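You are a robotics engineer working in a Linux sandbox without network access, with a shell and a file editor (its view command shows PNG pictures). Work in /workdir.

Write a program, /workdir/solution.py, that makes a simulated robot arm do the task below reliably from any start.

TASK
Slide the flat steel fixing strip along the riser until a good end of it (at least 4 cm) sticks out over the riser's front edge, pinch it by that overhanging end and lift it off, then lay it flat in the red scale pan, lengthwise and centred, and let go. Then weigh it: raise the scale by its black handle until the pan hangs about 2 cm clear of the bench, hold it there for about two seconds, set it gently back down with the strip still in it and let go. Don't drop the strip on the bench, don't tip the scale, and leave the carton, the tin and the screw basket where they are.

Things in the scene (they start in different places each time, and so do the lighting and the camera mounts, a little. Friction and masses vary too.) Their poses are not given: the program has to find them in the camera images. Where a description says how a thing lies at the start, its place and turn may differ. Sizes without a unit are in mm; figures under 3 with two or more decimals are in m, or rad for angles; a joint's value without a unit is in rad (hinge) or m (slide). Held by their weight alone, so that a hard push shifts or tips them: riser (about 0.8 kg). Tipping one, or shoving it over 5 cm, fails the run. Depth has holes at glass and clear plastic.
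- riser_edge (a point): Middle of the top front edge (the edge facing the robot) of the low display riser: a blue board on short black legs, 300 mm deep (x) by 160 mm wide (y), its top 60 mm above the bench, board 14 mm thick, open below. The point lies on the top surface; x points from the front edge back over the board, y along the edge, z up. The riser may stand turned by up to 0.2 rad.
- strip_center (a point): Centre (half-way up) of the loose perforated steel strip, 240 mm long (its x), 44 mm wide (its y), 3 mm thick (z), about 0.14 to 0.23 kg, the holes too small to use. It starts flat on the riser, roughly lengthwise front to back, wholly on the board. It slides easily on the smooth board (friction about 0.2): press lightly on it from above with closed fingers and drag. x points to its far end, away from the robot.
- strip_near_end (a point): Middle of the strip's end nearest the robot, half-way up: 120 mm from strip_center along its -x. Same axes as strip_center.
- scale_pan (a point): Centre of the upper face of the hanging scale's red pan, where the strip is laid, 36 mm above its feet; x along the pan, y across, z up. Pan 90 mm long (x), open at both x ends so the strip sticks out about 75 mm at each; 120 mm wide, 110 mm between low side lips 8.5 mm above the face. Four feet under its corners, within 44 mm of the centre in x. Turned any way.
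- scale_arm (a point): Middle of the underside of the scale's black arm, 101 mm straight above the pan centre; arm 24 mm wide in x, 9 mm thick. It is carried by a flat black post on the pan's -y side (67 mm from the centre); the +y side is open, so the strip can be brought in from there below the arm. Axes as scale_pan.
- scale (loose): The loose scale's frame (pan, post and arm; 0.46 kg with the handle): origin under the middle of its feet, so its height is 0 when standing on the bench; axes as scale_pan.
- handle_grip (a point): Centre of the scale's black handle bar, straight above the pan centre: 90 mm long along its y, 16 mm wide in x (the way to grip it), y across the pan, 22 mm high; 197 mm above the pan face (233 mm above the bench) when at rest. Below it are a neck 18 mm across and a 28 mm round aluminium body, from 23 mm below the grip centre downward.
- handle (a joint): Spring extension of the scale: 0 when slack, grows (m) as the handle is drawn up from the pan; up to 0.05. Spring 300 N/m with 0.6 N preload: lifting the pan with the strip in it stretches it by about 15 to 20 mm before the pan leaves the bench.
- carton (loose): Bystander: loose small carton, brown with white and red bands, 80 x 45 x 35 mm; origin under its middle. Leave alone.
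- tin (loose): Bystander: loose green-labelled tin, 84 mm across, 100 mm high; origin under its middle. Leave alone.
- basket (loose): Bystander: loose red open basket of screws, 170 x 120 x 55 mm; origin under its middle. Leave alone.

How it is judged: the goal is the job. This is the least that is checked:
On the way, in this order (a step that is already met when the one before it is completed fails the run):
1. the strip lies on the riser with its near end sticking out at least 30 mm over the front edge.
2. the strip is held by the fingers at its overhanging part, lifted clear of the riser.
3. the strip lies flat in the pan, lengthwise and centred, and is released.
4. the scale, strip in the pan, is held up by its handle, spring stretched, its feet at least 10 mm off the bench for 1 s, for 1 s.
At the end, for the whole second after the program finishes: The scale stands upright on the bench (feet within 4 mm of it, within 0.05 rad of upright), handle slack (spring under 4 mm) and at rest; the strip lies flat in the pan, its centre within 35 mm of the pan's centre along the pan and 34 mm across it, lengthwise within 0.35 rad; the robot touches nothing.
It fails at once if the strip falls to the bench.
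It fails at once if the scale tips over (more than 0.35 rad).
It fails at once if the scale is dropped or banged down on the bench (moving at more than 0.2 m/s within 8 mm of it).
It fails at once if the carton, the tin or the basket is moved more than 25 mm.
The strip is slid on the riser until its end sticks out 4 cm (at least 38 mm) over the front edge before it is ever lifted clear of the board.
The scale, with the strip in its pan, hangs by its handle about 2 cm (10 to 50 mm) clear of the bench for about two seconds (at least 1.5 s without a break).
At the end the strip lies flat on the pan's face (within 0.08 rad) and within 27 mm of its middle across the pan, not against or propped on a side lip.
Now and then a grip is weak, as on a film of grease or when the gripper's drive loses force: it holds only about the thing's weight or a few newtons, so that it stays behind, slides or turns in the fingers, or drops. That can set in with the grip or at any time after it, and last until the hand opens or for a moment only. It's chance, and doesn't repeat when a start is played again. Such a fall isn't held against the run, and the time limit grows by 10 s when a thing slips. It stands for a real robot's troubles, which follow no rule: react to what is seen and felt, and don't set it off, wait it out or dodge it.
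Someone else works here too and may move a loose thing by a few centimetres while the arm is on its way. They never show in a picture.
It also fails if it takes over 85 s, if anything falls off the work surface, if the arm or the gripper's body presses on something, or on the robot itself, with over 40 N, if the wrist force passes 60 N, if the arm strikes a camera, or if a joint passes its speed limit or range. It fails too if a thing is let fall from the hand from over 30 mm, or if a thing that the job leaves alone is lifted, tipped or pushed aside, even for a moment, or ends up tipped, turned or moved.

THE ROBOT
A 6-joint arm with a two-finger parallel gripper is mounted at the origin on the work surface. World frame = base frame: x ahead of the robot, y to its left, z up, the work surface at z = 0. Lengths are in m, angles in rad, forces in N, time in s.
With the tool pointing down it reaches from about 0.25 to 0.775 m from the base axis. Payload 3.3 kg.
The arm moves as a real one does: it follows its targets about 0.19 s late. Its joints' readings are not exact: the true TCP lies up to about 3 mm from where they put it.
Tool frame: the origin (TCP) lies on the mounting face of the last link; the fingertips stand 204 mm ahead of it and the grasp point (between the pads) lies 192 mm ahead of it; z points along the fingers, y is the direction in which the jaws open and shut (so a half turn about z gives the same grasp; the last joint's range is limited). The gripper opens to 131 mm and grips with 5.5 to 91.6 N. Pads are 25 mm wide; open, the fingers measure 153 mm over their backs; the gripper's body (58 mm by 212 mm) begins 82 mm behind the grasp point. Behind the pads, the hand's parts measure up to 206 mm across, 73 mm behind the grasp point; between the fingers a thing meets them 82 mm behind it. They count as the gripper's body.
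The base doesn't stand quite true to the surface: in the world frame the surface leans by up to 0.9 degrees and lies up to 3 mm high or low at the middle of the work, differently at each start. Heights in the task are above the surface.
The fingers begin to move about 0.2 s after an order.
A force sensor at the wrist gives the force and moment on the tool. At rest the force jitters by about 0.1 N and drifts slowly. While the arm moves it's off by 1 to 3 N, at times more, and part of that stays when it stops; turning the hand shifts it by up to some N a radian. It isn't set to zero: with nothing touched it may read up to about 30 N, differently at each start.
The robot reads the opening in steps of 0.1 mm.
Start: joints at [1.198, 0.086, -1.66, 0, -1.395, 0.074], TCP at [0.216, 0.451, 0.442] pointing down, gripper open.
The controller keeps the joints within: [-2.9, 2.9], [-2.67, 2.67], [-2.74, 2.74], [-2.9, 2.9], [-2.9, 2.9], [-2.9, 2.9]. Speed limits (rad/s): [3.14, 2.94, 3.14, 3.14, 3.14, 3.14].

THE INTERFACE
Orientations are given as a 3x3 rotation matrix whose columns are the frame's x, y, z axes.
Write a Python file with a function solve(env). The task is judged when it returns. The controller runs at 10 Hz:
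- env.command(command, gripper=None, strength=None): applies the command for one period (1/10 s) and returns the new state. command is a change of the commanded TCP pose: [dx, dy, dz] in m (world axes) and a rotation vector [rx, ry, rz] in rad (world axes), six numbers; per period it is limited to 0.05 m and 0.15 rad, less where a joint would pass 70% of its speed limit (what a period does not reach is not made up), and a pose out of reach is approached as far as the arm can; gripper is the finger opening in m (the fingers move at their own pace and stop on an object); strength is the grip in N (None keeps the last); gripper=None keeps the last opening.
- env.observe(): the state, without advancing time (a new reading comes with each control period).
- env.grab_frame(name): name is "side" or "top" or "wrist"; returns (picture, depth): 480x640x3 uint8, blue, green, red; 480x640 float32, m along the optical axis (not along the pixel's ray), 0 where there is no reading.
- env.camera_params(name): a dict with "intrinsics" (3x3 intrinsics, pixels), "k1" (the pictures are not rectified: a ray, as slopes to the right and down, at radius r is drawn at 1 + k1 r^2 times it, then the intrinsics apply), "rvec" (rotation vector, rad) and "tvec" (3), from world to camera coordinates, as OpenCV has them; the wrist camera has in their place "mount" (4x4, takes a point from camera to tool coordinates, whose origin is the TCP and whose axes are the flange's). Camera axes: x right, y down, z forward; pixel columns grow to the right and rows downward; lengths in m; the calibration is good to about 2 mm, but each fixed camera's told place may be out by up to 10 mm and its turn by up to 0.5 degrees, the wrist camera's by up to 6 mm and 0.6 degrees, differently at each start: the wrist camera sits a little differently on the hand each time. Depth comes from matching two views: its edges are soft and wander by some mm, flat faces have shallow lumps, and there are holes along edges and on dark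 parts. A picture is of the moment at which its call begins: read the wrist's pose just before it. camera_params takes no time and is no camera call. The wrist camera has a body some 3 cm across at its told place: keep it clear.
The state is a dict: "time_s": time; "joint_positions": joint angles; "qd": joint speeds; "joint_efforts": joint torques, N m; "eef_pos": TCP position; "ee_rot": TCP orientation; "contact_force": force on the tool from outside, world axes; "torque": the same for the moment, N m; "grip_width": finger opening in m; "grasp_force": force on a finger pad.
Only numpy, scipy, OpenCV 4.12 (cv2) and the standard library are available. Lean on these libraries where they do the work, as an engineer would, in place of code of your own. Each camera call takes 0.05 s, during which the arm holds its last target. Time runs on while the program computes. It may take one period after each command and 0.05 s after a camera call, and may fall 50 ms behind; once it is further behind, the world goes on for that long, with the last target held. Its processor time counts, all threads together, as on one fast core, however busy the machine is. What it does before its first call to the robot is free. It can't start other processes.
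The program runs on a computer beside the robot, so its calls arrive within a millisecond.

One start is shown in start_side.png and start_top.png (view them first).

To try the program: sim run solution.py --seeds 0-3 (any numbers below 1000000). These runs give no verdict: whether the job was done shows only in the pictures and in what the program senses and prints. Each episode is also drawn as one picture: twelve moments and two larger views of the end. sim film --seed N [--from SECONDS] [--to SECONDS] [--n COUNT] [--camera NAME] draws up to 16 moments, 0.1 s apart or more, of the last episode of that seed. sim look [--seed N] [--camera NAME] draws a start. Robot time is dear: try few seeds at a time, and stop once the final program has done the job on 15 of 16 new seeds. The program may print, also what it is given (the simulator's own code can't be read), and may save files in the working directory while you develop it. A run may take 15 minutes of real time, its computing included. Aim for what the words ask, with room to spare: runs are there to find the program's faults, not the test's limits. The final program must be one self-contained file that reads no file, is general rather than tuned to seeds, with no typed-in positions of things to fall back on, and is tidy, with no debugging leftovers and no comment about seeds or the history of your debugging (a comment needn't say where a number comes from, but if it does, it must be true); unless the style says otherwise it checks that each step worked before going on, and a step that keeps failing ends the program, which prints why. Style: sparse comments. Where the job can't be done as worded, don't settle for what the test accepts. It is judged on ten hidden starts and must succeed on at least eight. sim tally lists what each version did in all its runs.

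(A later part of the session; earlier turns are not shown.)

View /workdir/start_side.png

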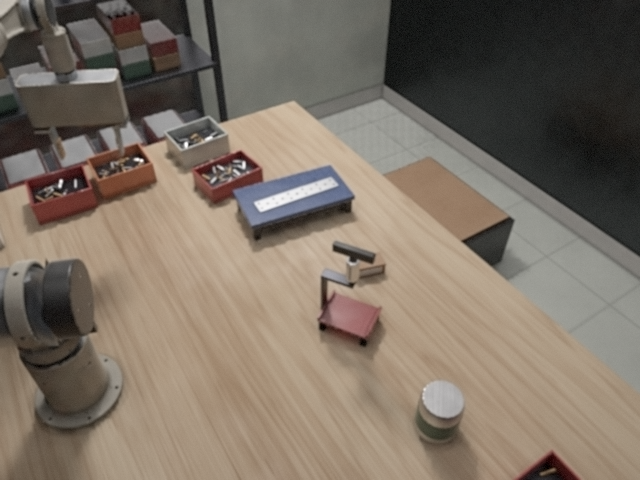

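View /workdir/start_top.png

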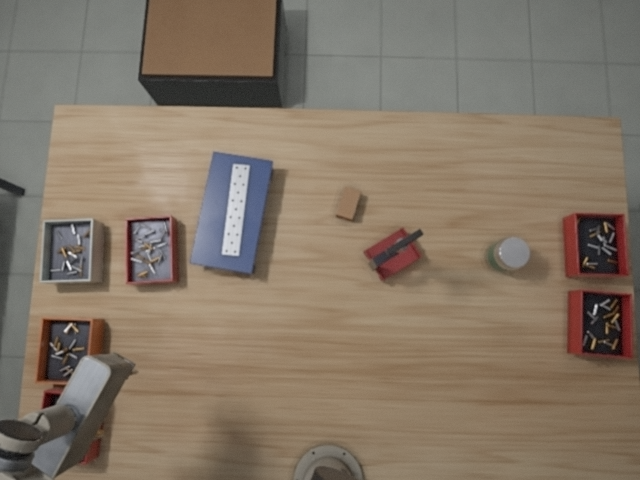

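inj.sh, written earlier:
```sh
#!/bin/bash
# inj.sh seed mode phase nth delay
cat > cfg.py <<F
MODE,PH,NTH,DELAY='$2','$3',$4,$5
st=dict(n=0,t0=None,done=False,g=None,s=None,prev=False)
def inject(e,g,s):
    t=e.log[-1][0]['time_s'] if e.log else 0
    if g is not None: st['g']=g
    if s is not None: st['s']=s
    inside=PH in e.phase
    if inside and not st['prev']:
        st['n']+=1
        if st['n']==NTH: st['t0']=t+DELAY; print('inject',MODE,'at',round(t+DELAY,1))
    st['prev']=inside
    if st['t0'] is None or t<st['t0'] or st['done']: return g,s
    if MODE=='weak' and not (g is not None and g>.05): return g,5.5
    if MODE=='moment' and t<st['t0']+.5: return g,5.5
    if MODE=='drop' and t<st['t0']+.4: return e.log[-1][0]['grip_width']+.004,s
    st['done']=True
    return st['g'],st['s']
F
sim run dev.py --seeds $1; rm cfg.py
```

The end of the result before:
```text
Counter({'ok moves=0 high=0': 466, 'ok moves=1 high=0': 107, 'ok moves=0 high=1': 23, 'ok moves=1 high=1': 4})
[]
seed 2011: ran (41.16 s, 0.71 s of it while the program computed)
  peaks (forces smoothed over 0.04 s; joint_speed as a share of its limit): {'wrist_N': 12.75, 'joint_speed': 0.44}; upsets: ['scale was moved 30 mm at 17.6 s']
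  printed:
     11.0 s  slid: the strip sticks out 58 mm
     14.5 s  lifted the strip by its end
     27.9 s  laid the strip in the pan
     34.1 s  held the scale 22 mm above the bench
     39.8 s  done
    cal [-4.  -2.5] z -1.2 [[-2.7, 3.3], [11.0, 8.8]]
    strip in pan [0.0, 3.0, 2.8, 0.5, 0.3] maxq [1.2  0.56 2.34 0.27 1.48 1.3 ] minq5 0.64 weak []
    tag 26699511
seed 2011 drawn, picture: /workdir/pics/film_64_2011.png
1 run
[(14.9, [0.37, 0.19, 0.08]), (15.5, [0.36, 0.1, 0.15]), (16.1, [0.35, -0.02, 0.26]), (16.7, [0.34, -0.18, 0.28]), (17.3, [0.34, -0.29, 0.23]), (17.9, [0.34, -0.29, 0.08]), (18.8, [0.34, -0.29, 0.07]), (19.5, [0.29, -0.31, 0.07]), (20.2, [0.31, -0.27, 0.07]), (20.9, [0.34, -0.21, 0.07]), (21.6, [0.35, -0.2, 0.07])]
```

```bash
cd /workdir; md5sum solution.py; sim run solution.py --seeds 3000-3007 | grep -v drawn
```

```text
c4c186b668453eff6743867379daf6c9  solution.py
seed 3000: ran (38.35 s, 0.6 s of it while the program computed)
  peaks (forces smoothed over 0.04 s; joint_speed as a share of its limit): {'wrist_N': 15.11, 'joint_speed': 0.41}; upsets: ['scale was moved 17 mm at 17.0 s']
  printed:
     10.3 s  slid: the strip sticks out 59 mm
     13.6 s  lifted the strip by its end
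     25.1 s  laid the strip in the pan
     31.4 s  held the scale 23 mm above the bench
     37.0 s  done
seed 3001: ran (47.76 s, 0.66 s of it while the program computed)
  peaks (forces smoothed over 0.04 s; joint_speed as a share of its limit): {'wrist_N': 13.11, 'joint_speed': 0.45}
  printed:
     11.4 s  slid: the strip sticks out 59 mm
     14.9 s  the grip did not hold
     21.8 s  lifted the strip by its end
     34.6 s  laid the strip in the pan
     40.8 s  held the scale 22 mm above the bench
     46.4 s  done
seed 3002: ran (43.58 s, 0.72 s of it while the program computed)
  peaks (forces smoothed over 0.04 s; joint_speed as a share of its limit): {'wrist_N': 14.69, 'joint_speed': 0.51}
  printed:
     11.4 s  slid: the strip sticks out 61 mm
     14.7 s  lifted the strip by its end
     30.4 s  laid the strip in the pan
     36.6 s  held the scale 21 mm above the bench
     42.2 s  done
seed 3003: ran (39.43 s, 0.58 s of it while the program computed)
  peaks (forces smoothed over 0.04 s; joint_speed as a share of its limit): {'wrist_N': 13.24, 'joint_speed': 0.48}
  printed:
     11.0 s  slid: the strip sticks out 57 mm
     14.5 s  lifted the strip by its end
     26.2 s  laid the strip in the pan
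     32.5 s  held the scale 22 mm above the bench
     38.1 s  done
seed 3004: ran (39.43 s, 0.62 s of it while the program computed)
  peaks (forces smoothed over 0.04 s; joint_speed as a share of its limit): {'wrist_N': 12.24, 'joint_speed': 0.46}
  printed:
     10.9 s  slid: the strip sticks out 66 mm
     14.3 s  lifted the strip by its end
     26.2 s  laid the strip in the pan
     32.5 s  held the scale 20 mm above the bench
     38.1 s  done
seed 3005: ran (41.08 s, 0.78 s of it while the program computed)
  peaks (forces smoothed over 0.04 s; joint_speed as a share of its limit): {'wrist_N': 14.14, 'joint_speed': 0.44}; upsets: ['scale was moved 35 mm at 16.5 s']
  printed:
     11.2 s  slid: the strip sticks out 66 mm
     14.5 s  lifted the strip by its end
     28.0 s  laid the strip in the pan
     34.1 s  held the scale 21 mm above the bench
     39.7 s  done
seed 3006: ran (67.4 s, 1.5 s of it while the program computed)
  peaks (forces smoothed over 0.04 s; joint_speed as a share of its limit): {'wrist_N': 14.31, 'joint_speed': 0.5}; upsets: ['scale was moved 27 mm at 46.1 s']
  printed:
     10.6 s  slid: the strip sticks out 44 mm
     16.4 s  slid: the strip sticks out 61 mm
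     19.9 s  lifted the strip by its end
     21.8 s  the strip slipped
     36.1 s  the grip did not hold
     42.9 s  lifted the strip by its end
     54.1 s  laid the strip in the pan
     60.5 s  held the scale 21 mm above the bench
     66.0 s  done
seed 3007: ran (39.57 s, 0.77 s of it while the program computed)
  peaks (forces smoothed over 0.04 s; joint_speed as a share of its limit): {'wrist_N': 13.97, 'joint_speed': 0.48}; upsets: ['scale was moved 22 mm at 18.2 s']
  printed:
     11.0 s  slid: the strip sticks out 61 mm
     14.4 s  lifted the strip by its end
     26.3 s  laid the strip in the pan
     32.6 s  held the scale 22 mm above the bench
     38.2 s  done
8 run
```

```bash
cd /workdir; sim run solution.py --seeds 3008-3015 | grep -v drawn; for s in $(seq 3000 3015); do p=$(sim look --seed $s --camera top | sed 's/picture: //'); cp $p data/start_$s.png; done; python3 - <<'E'
import cv2,numpy as np,glob
for b in (0,1):
    t=[]
    for s in range(3000+8*b,3008+8*b):
        f=cv2.imread(glob.glob(f'pics/film_*_{s}.png')[0]); a=cv2.imread(f'data/start_{s}.png')
        top=cv2.resize(f[675:,600:],(640,480)); w=cv2.resize(f[675:,:600],(640,480))[60:340,170:450]
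        c=lambda x:x[110:350,100:560]
        t.append(cv2.putText(np.hstack([c(a),c(cv2.addWeighted(a,.5,top,.5,0))[:,:],cv2.resize(w,(240,240))]).copy(),str(s),(5,20),0,.7,(0,0,0),2))
    cv2.imwrite(f'm{b}.png',np.vstack([np.hstack(t[i:i+2]) for i in range(0,8,2)]))
E
sim film --seed 3006 --from 20.5 --to 33 --n 16 --camera side; sim tally | tail -8; md5sum solution.py; grep -n "#" solution.py; awk 'length>120' solution.py; grep -nE "open\(|seed" solution.py
```

View /workdir/m0.png

View /workdir/m1.png

```text
seed 3008: ran (38.53 s, 0.63 s of it while the program computed)
  peaks (forces smoothed over 0.04 s; joint_speed as a share of its limit): {'wrist_N': 13.2, 'joint_speed': 0.43}; upsets: ['scale was moved 26 mm at 17.5 s']
  printed:
     10.7 s  slid: the strip sticks out 60 mm
     14.1 s  lifted the strip by its end
     25.2 s  laid the strip in the pan
     31.6 s  held the scale 22 mm above the bench
     37.2 s  done
seed 3009: ran (41.4 s, 0.5 s of it while the program computed)
  peaks (forces smoothed over 0.04 s; joint_speed as a share of its limit): {'wrist_N': 14.49, 'joint_speed': 0.52}; upsets: ['scale was moved 21 mm at 16.0 s']
  printed:
     10.6 s  slid: the strip sticks out 60 mm
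     13.9 s  lifted the strip by its end
     28.1 s  laid the strip in the pan
     34.5 s  held the scale 20 mm above the bench
     40.0 s  done
seed 3010: ran (42.04 s, 0.59 s of it while the program computed)
  peaks (forces smoothed over 0.04 s; joint_speed as a share of its limit): {'wrist_N': 13.74, 'joint_speed': 0.44}; upsets: ['scale was moved 18 mm at 17.7 s']
  printed:
     12.1 s  slid: the strip sticks out 64 mm
     15.5 s  lifted the strip by its end
     28.7 s  laid the strip in the pan
     35.1 s  held the scale 21 mm above the bench
     40.7 s  done
seed 3011: ran (39.73 s, 0.88 s of it while the program computed)
  peaks (forces smoothed over 0.04 s; joint_speed as a share of its limit): {'wrist_N': 13.87, 'joint_speed': 0.49}; upsets: ['scale was moved 27 mm at 15.5 s']
  printed:
     10.7 s  slid: the strip sticks out 57 mm
     14.1 s  lifted the strip by its end
     26.4 s  laid the strip in the pan
     32.8 s  held the scale 22 mm above the bench
     38.4 s  done
seed 3012: ran (39.2 s, 0.45 s of it while the program computed)
  peaks (forces smoothed over 0.04 s; joint_speed as a share of its limit): {'wrist_N': 14.57, 'joint_speed': 0.46}
  printed:
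     11.4 s  slid: the strip sticks out 65 mm
     14.7 s  lifted the strip by its end
     26.0 s  laid the strip in the pan
     32.2 s  held the scale 21 mm above the bench
     37.9 s  done
seed 3013: ran (41.81 s, 0.61 s of it while the program computed)
  peaks (forces smoothed over 0.04 s; joint_speed as a share of its limit): {'wrist_N': 12.16, 'joint_speed': 0.48}
  printed:
     10.9 s  slid: the strip sticks out 64 mm
     14.3 s  lifted the strip by its end
     28.5 s  laid the strip in the pan
     34.9 s  held the scale 20 mm above the bench
     40.5 s  done
seed 3014: ran (46.03 s, 0.72 s of it while the program computed)
  peaks (forces smoothed over 0.04 s; joint_speed as a share of its limit): {'wrist_N': 12.84, 'joint_speed': 0.44}; upsets: ['scale was moved 22 mm at 25.5 s']
  printed:
     12.0 s  slid: the strip sticks out 63 mm
     15.3 s  the grip did not hold
     22.1 s  lifted the strip by its end
     32.7 s  laid the strip in the pan
     39.1 s  held the scale 22 mm above the bench
     44.7 s  done
seed 3015: ran (40.67 s, 1.02 s of it while the program computed)
  peaks (forces smoothed over 0.04 s; joint_speed as a share of its limit): {'wrist_N': 13.0, 'joint_speed': 0.48}; upsets: ['scale was moved 17 mm at 17.5 s']
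  printed:
     11.6 s  slid: the strip sticks out 61 mm
     15.1 s  lifted the strip by its end
     27.5 s  laid the strip in the pan
     33.7 s  held the scale 21 mm above the bench
     39.3 s  done
8 run
picture: /workdir/pics/part_5_3006.png
version 4, dev.py: 8 runs, on seeds 2-8; peak wrist force 22 N, highest fall 0 mm, largest shift of a thing to be left alone 0 mm
version 5, dev.py: 4 runs, on seeds 8,11,25,38; peak wrist force 17 N, highest fall 0 mm, largest shift of a thing to be left alone 0 mm
version 6, dev.py: 4 runs, on seeds 10,12-13,15; peak wrist force 60 N, highest fall 41 mm, largest shift of a thing to be left alone 0 mm
version 7, dev.py: 16 runs, on seeds 15-19,21-22,24,26-27,30-31,33,1004; peak wrist force 56 N, highest fall 34 mm, largest shift of a thing to be left alone 0 mm
version 8, solution.py: 8 runs, on seeds 1000-1007; peak wrist force 43 N, highest fall 1 mm, largest shift of a thing to be left alone 0 mm
version 9, dev.py: 3 runs, on seeds 1000,1004,2011; peak wrist force 13 N, highest fall 0 mm, largest shift of a thing to be left alone 0 mm
version 10, solution.py: 16 runs, on seeds 2000-2015; peak wrist force 15 N, highest fall 0 mm, largest shift of a thing to be left alone 0 mm
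version 11, solution.py as it stands: 16 runs, on seeds 3000-3015; peak wrist force 15 N, highest fall 0 mm, largest shift of a thing to be left alone 0 mm
c4c186b668453eff6743867379daf6c9  solution.py
24:# The scale as boxes: half width in x, y range, z range.
31:LEAN = 0.26  # leaning the hand back keeps its camera clear of the scale's handle
113:# ---------------------------------------------------------------- vision
263:# ---------------------------------------------------------------- planning
421:# ---------------------------------------------------------------- arm
520:        # The repeats keep watch while the arm catches up with its target.
545:# ---------------------------------------------------------------- the job
553:        self.hold = None  # the hand in the frame of the held strip
554:        self.rest = None  # what probe() read when the strip was gripped
618:        # The riser ties the fixed cameras to the wrist camera.
704:        # A strip that lies askew may stay so, and then has to come out further.
835:            # The far end stays where it is while the strip comes level.
843:        # A light grip lets the strip turn in the fingers as it comes down.
949:        # Fingers that shut fast ride up over the thin edge.
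1010:        # Below the first stage the fingers may meet a handle that has slid down in them.
```

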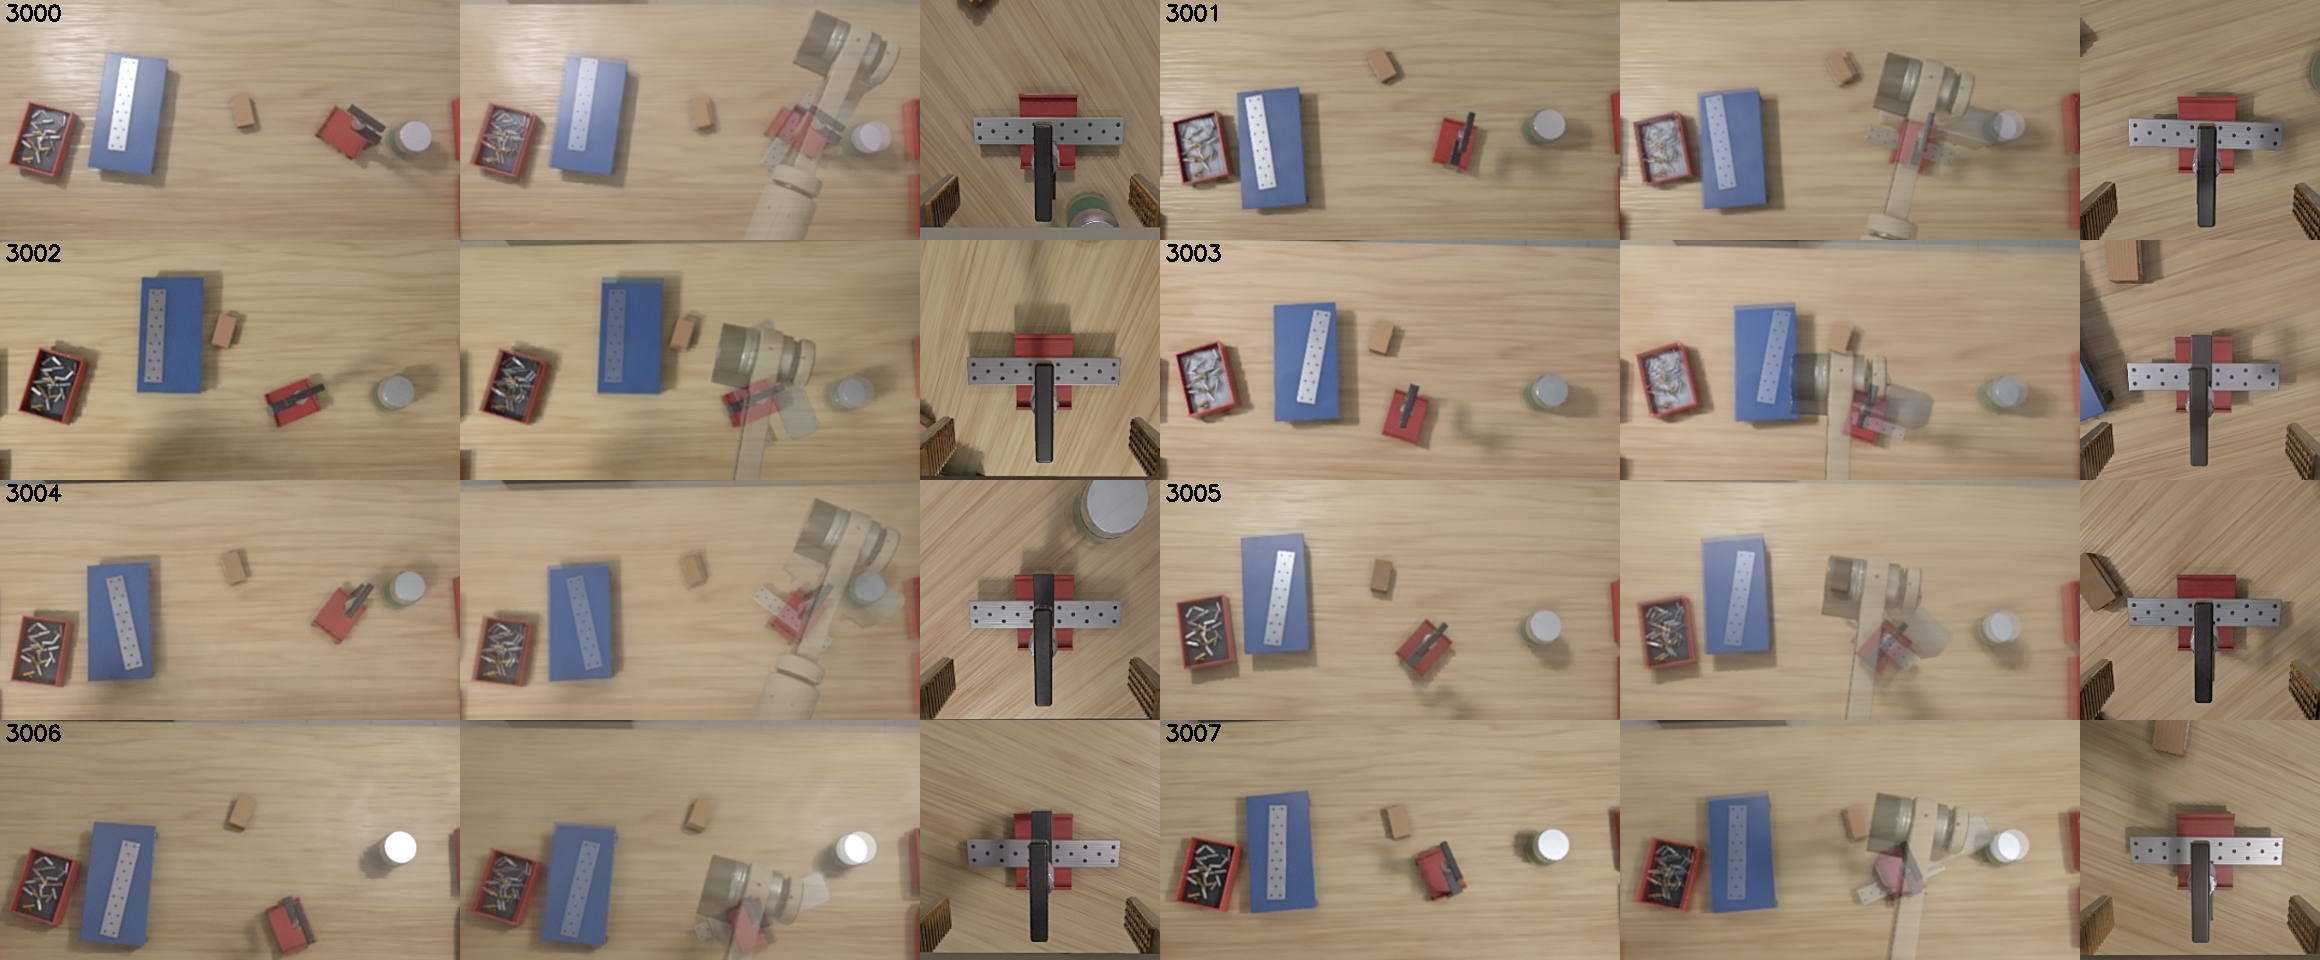

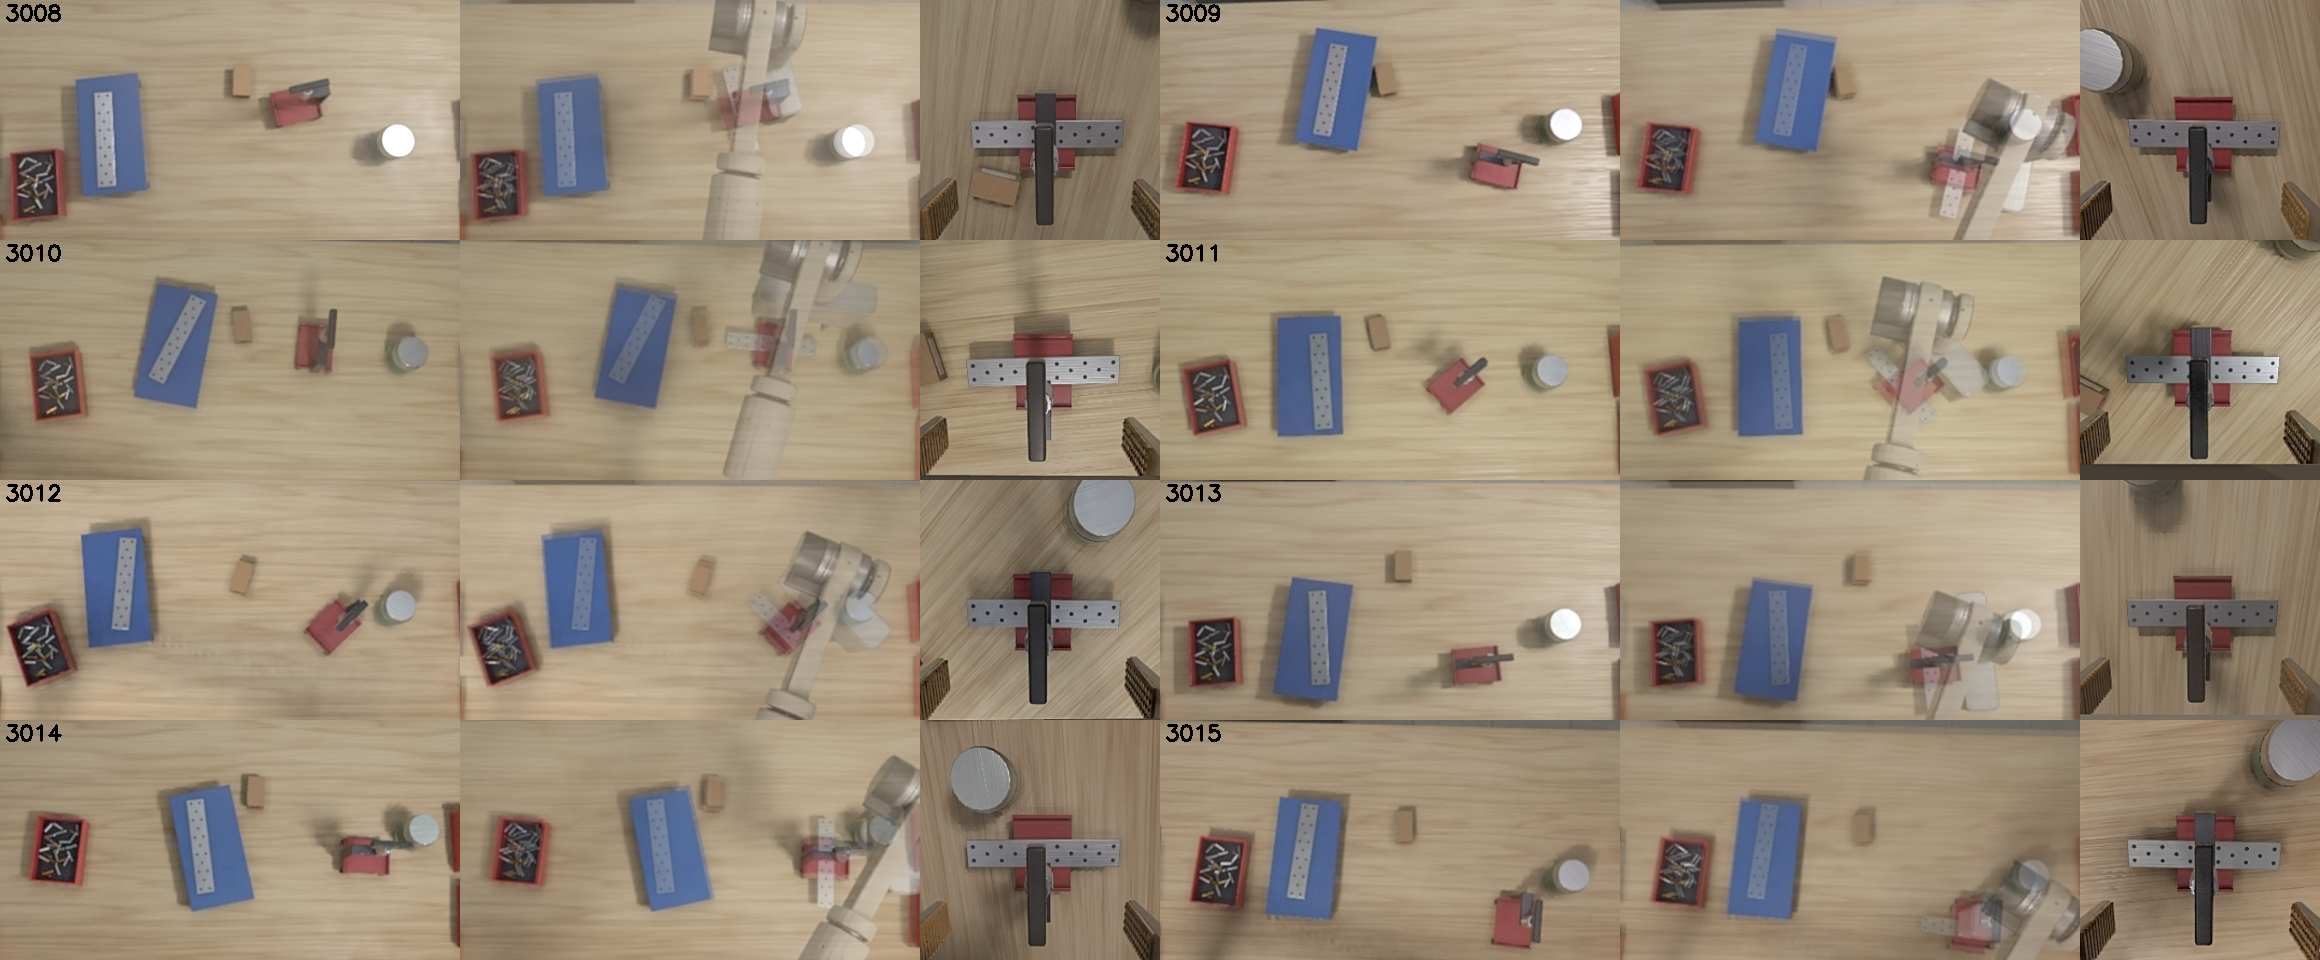

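View /workdir/pics/part_5_3006.png

```bash
cd /workdir; mkdir -p devtools; mv cap.py lib0.py ex1.py kin.py cal.py dev.py replay.py t[1-6].py tr.py show.py drift.py mc.py inj.sh b2.txt m*.png d.png devtools/; rm -rf data __pycache__; ls; md5sum solution.py
```

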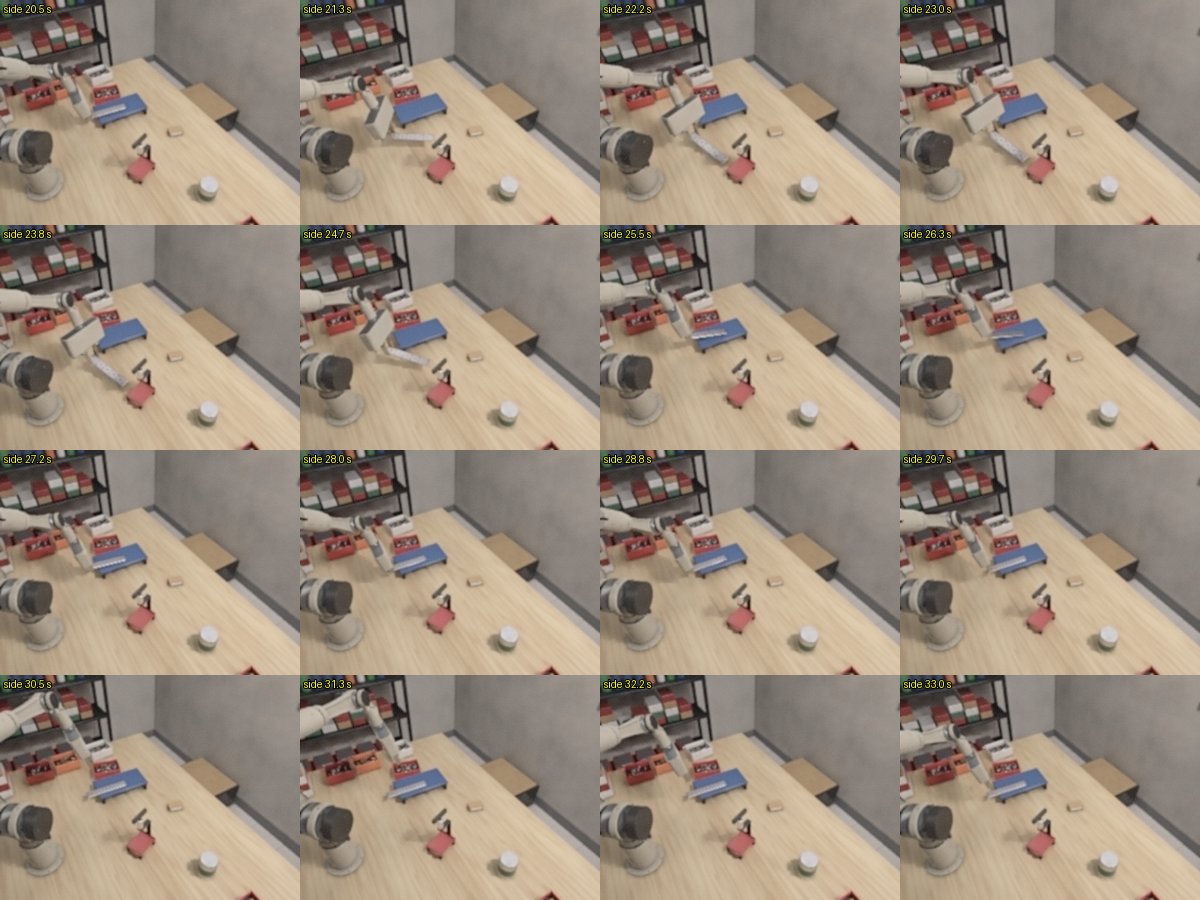

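```text
devtools
pics
solution.py
start_side.png
start_top.png
c4c186b668453eff6743867379daf6c9  solution.py
```

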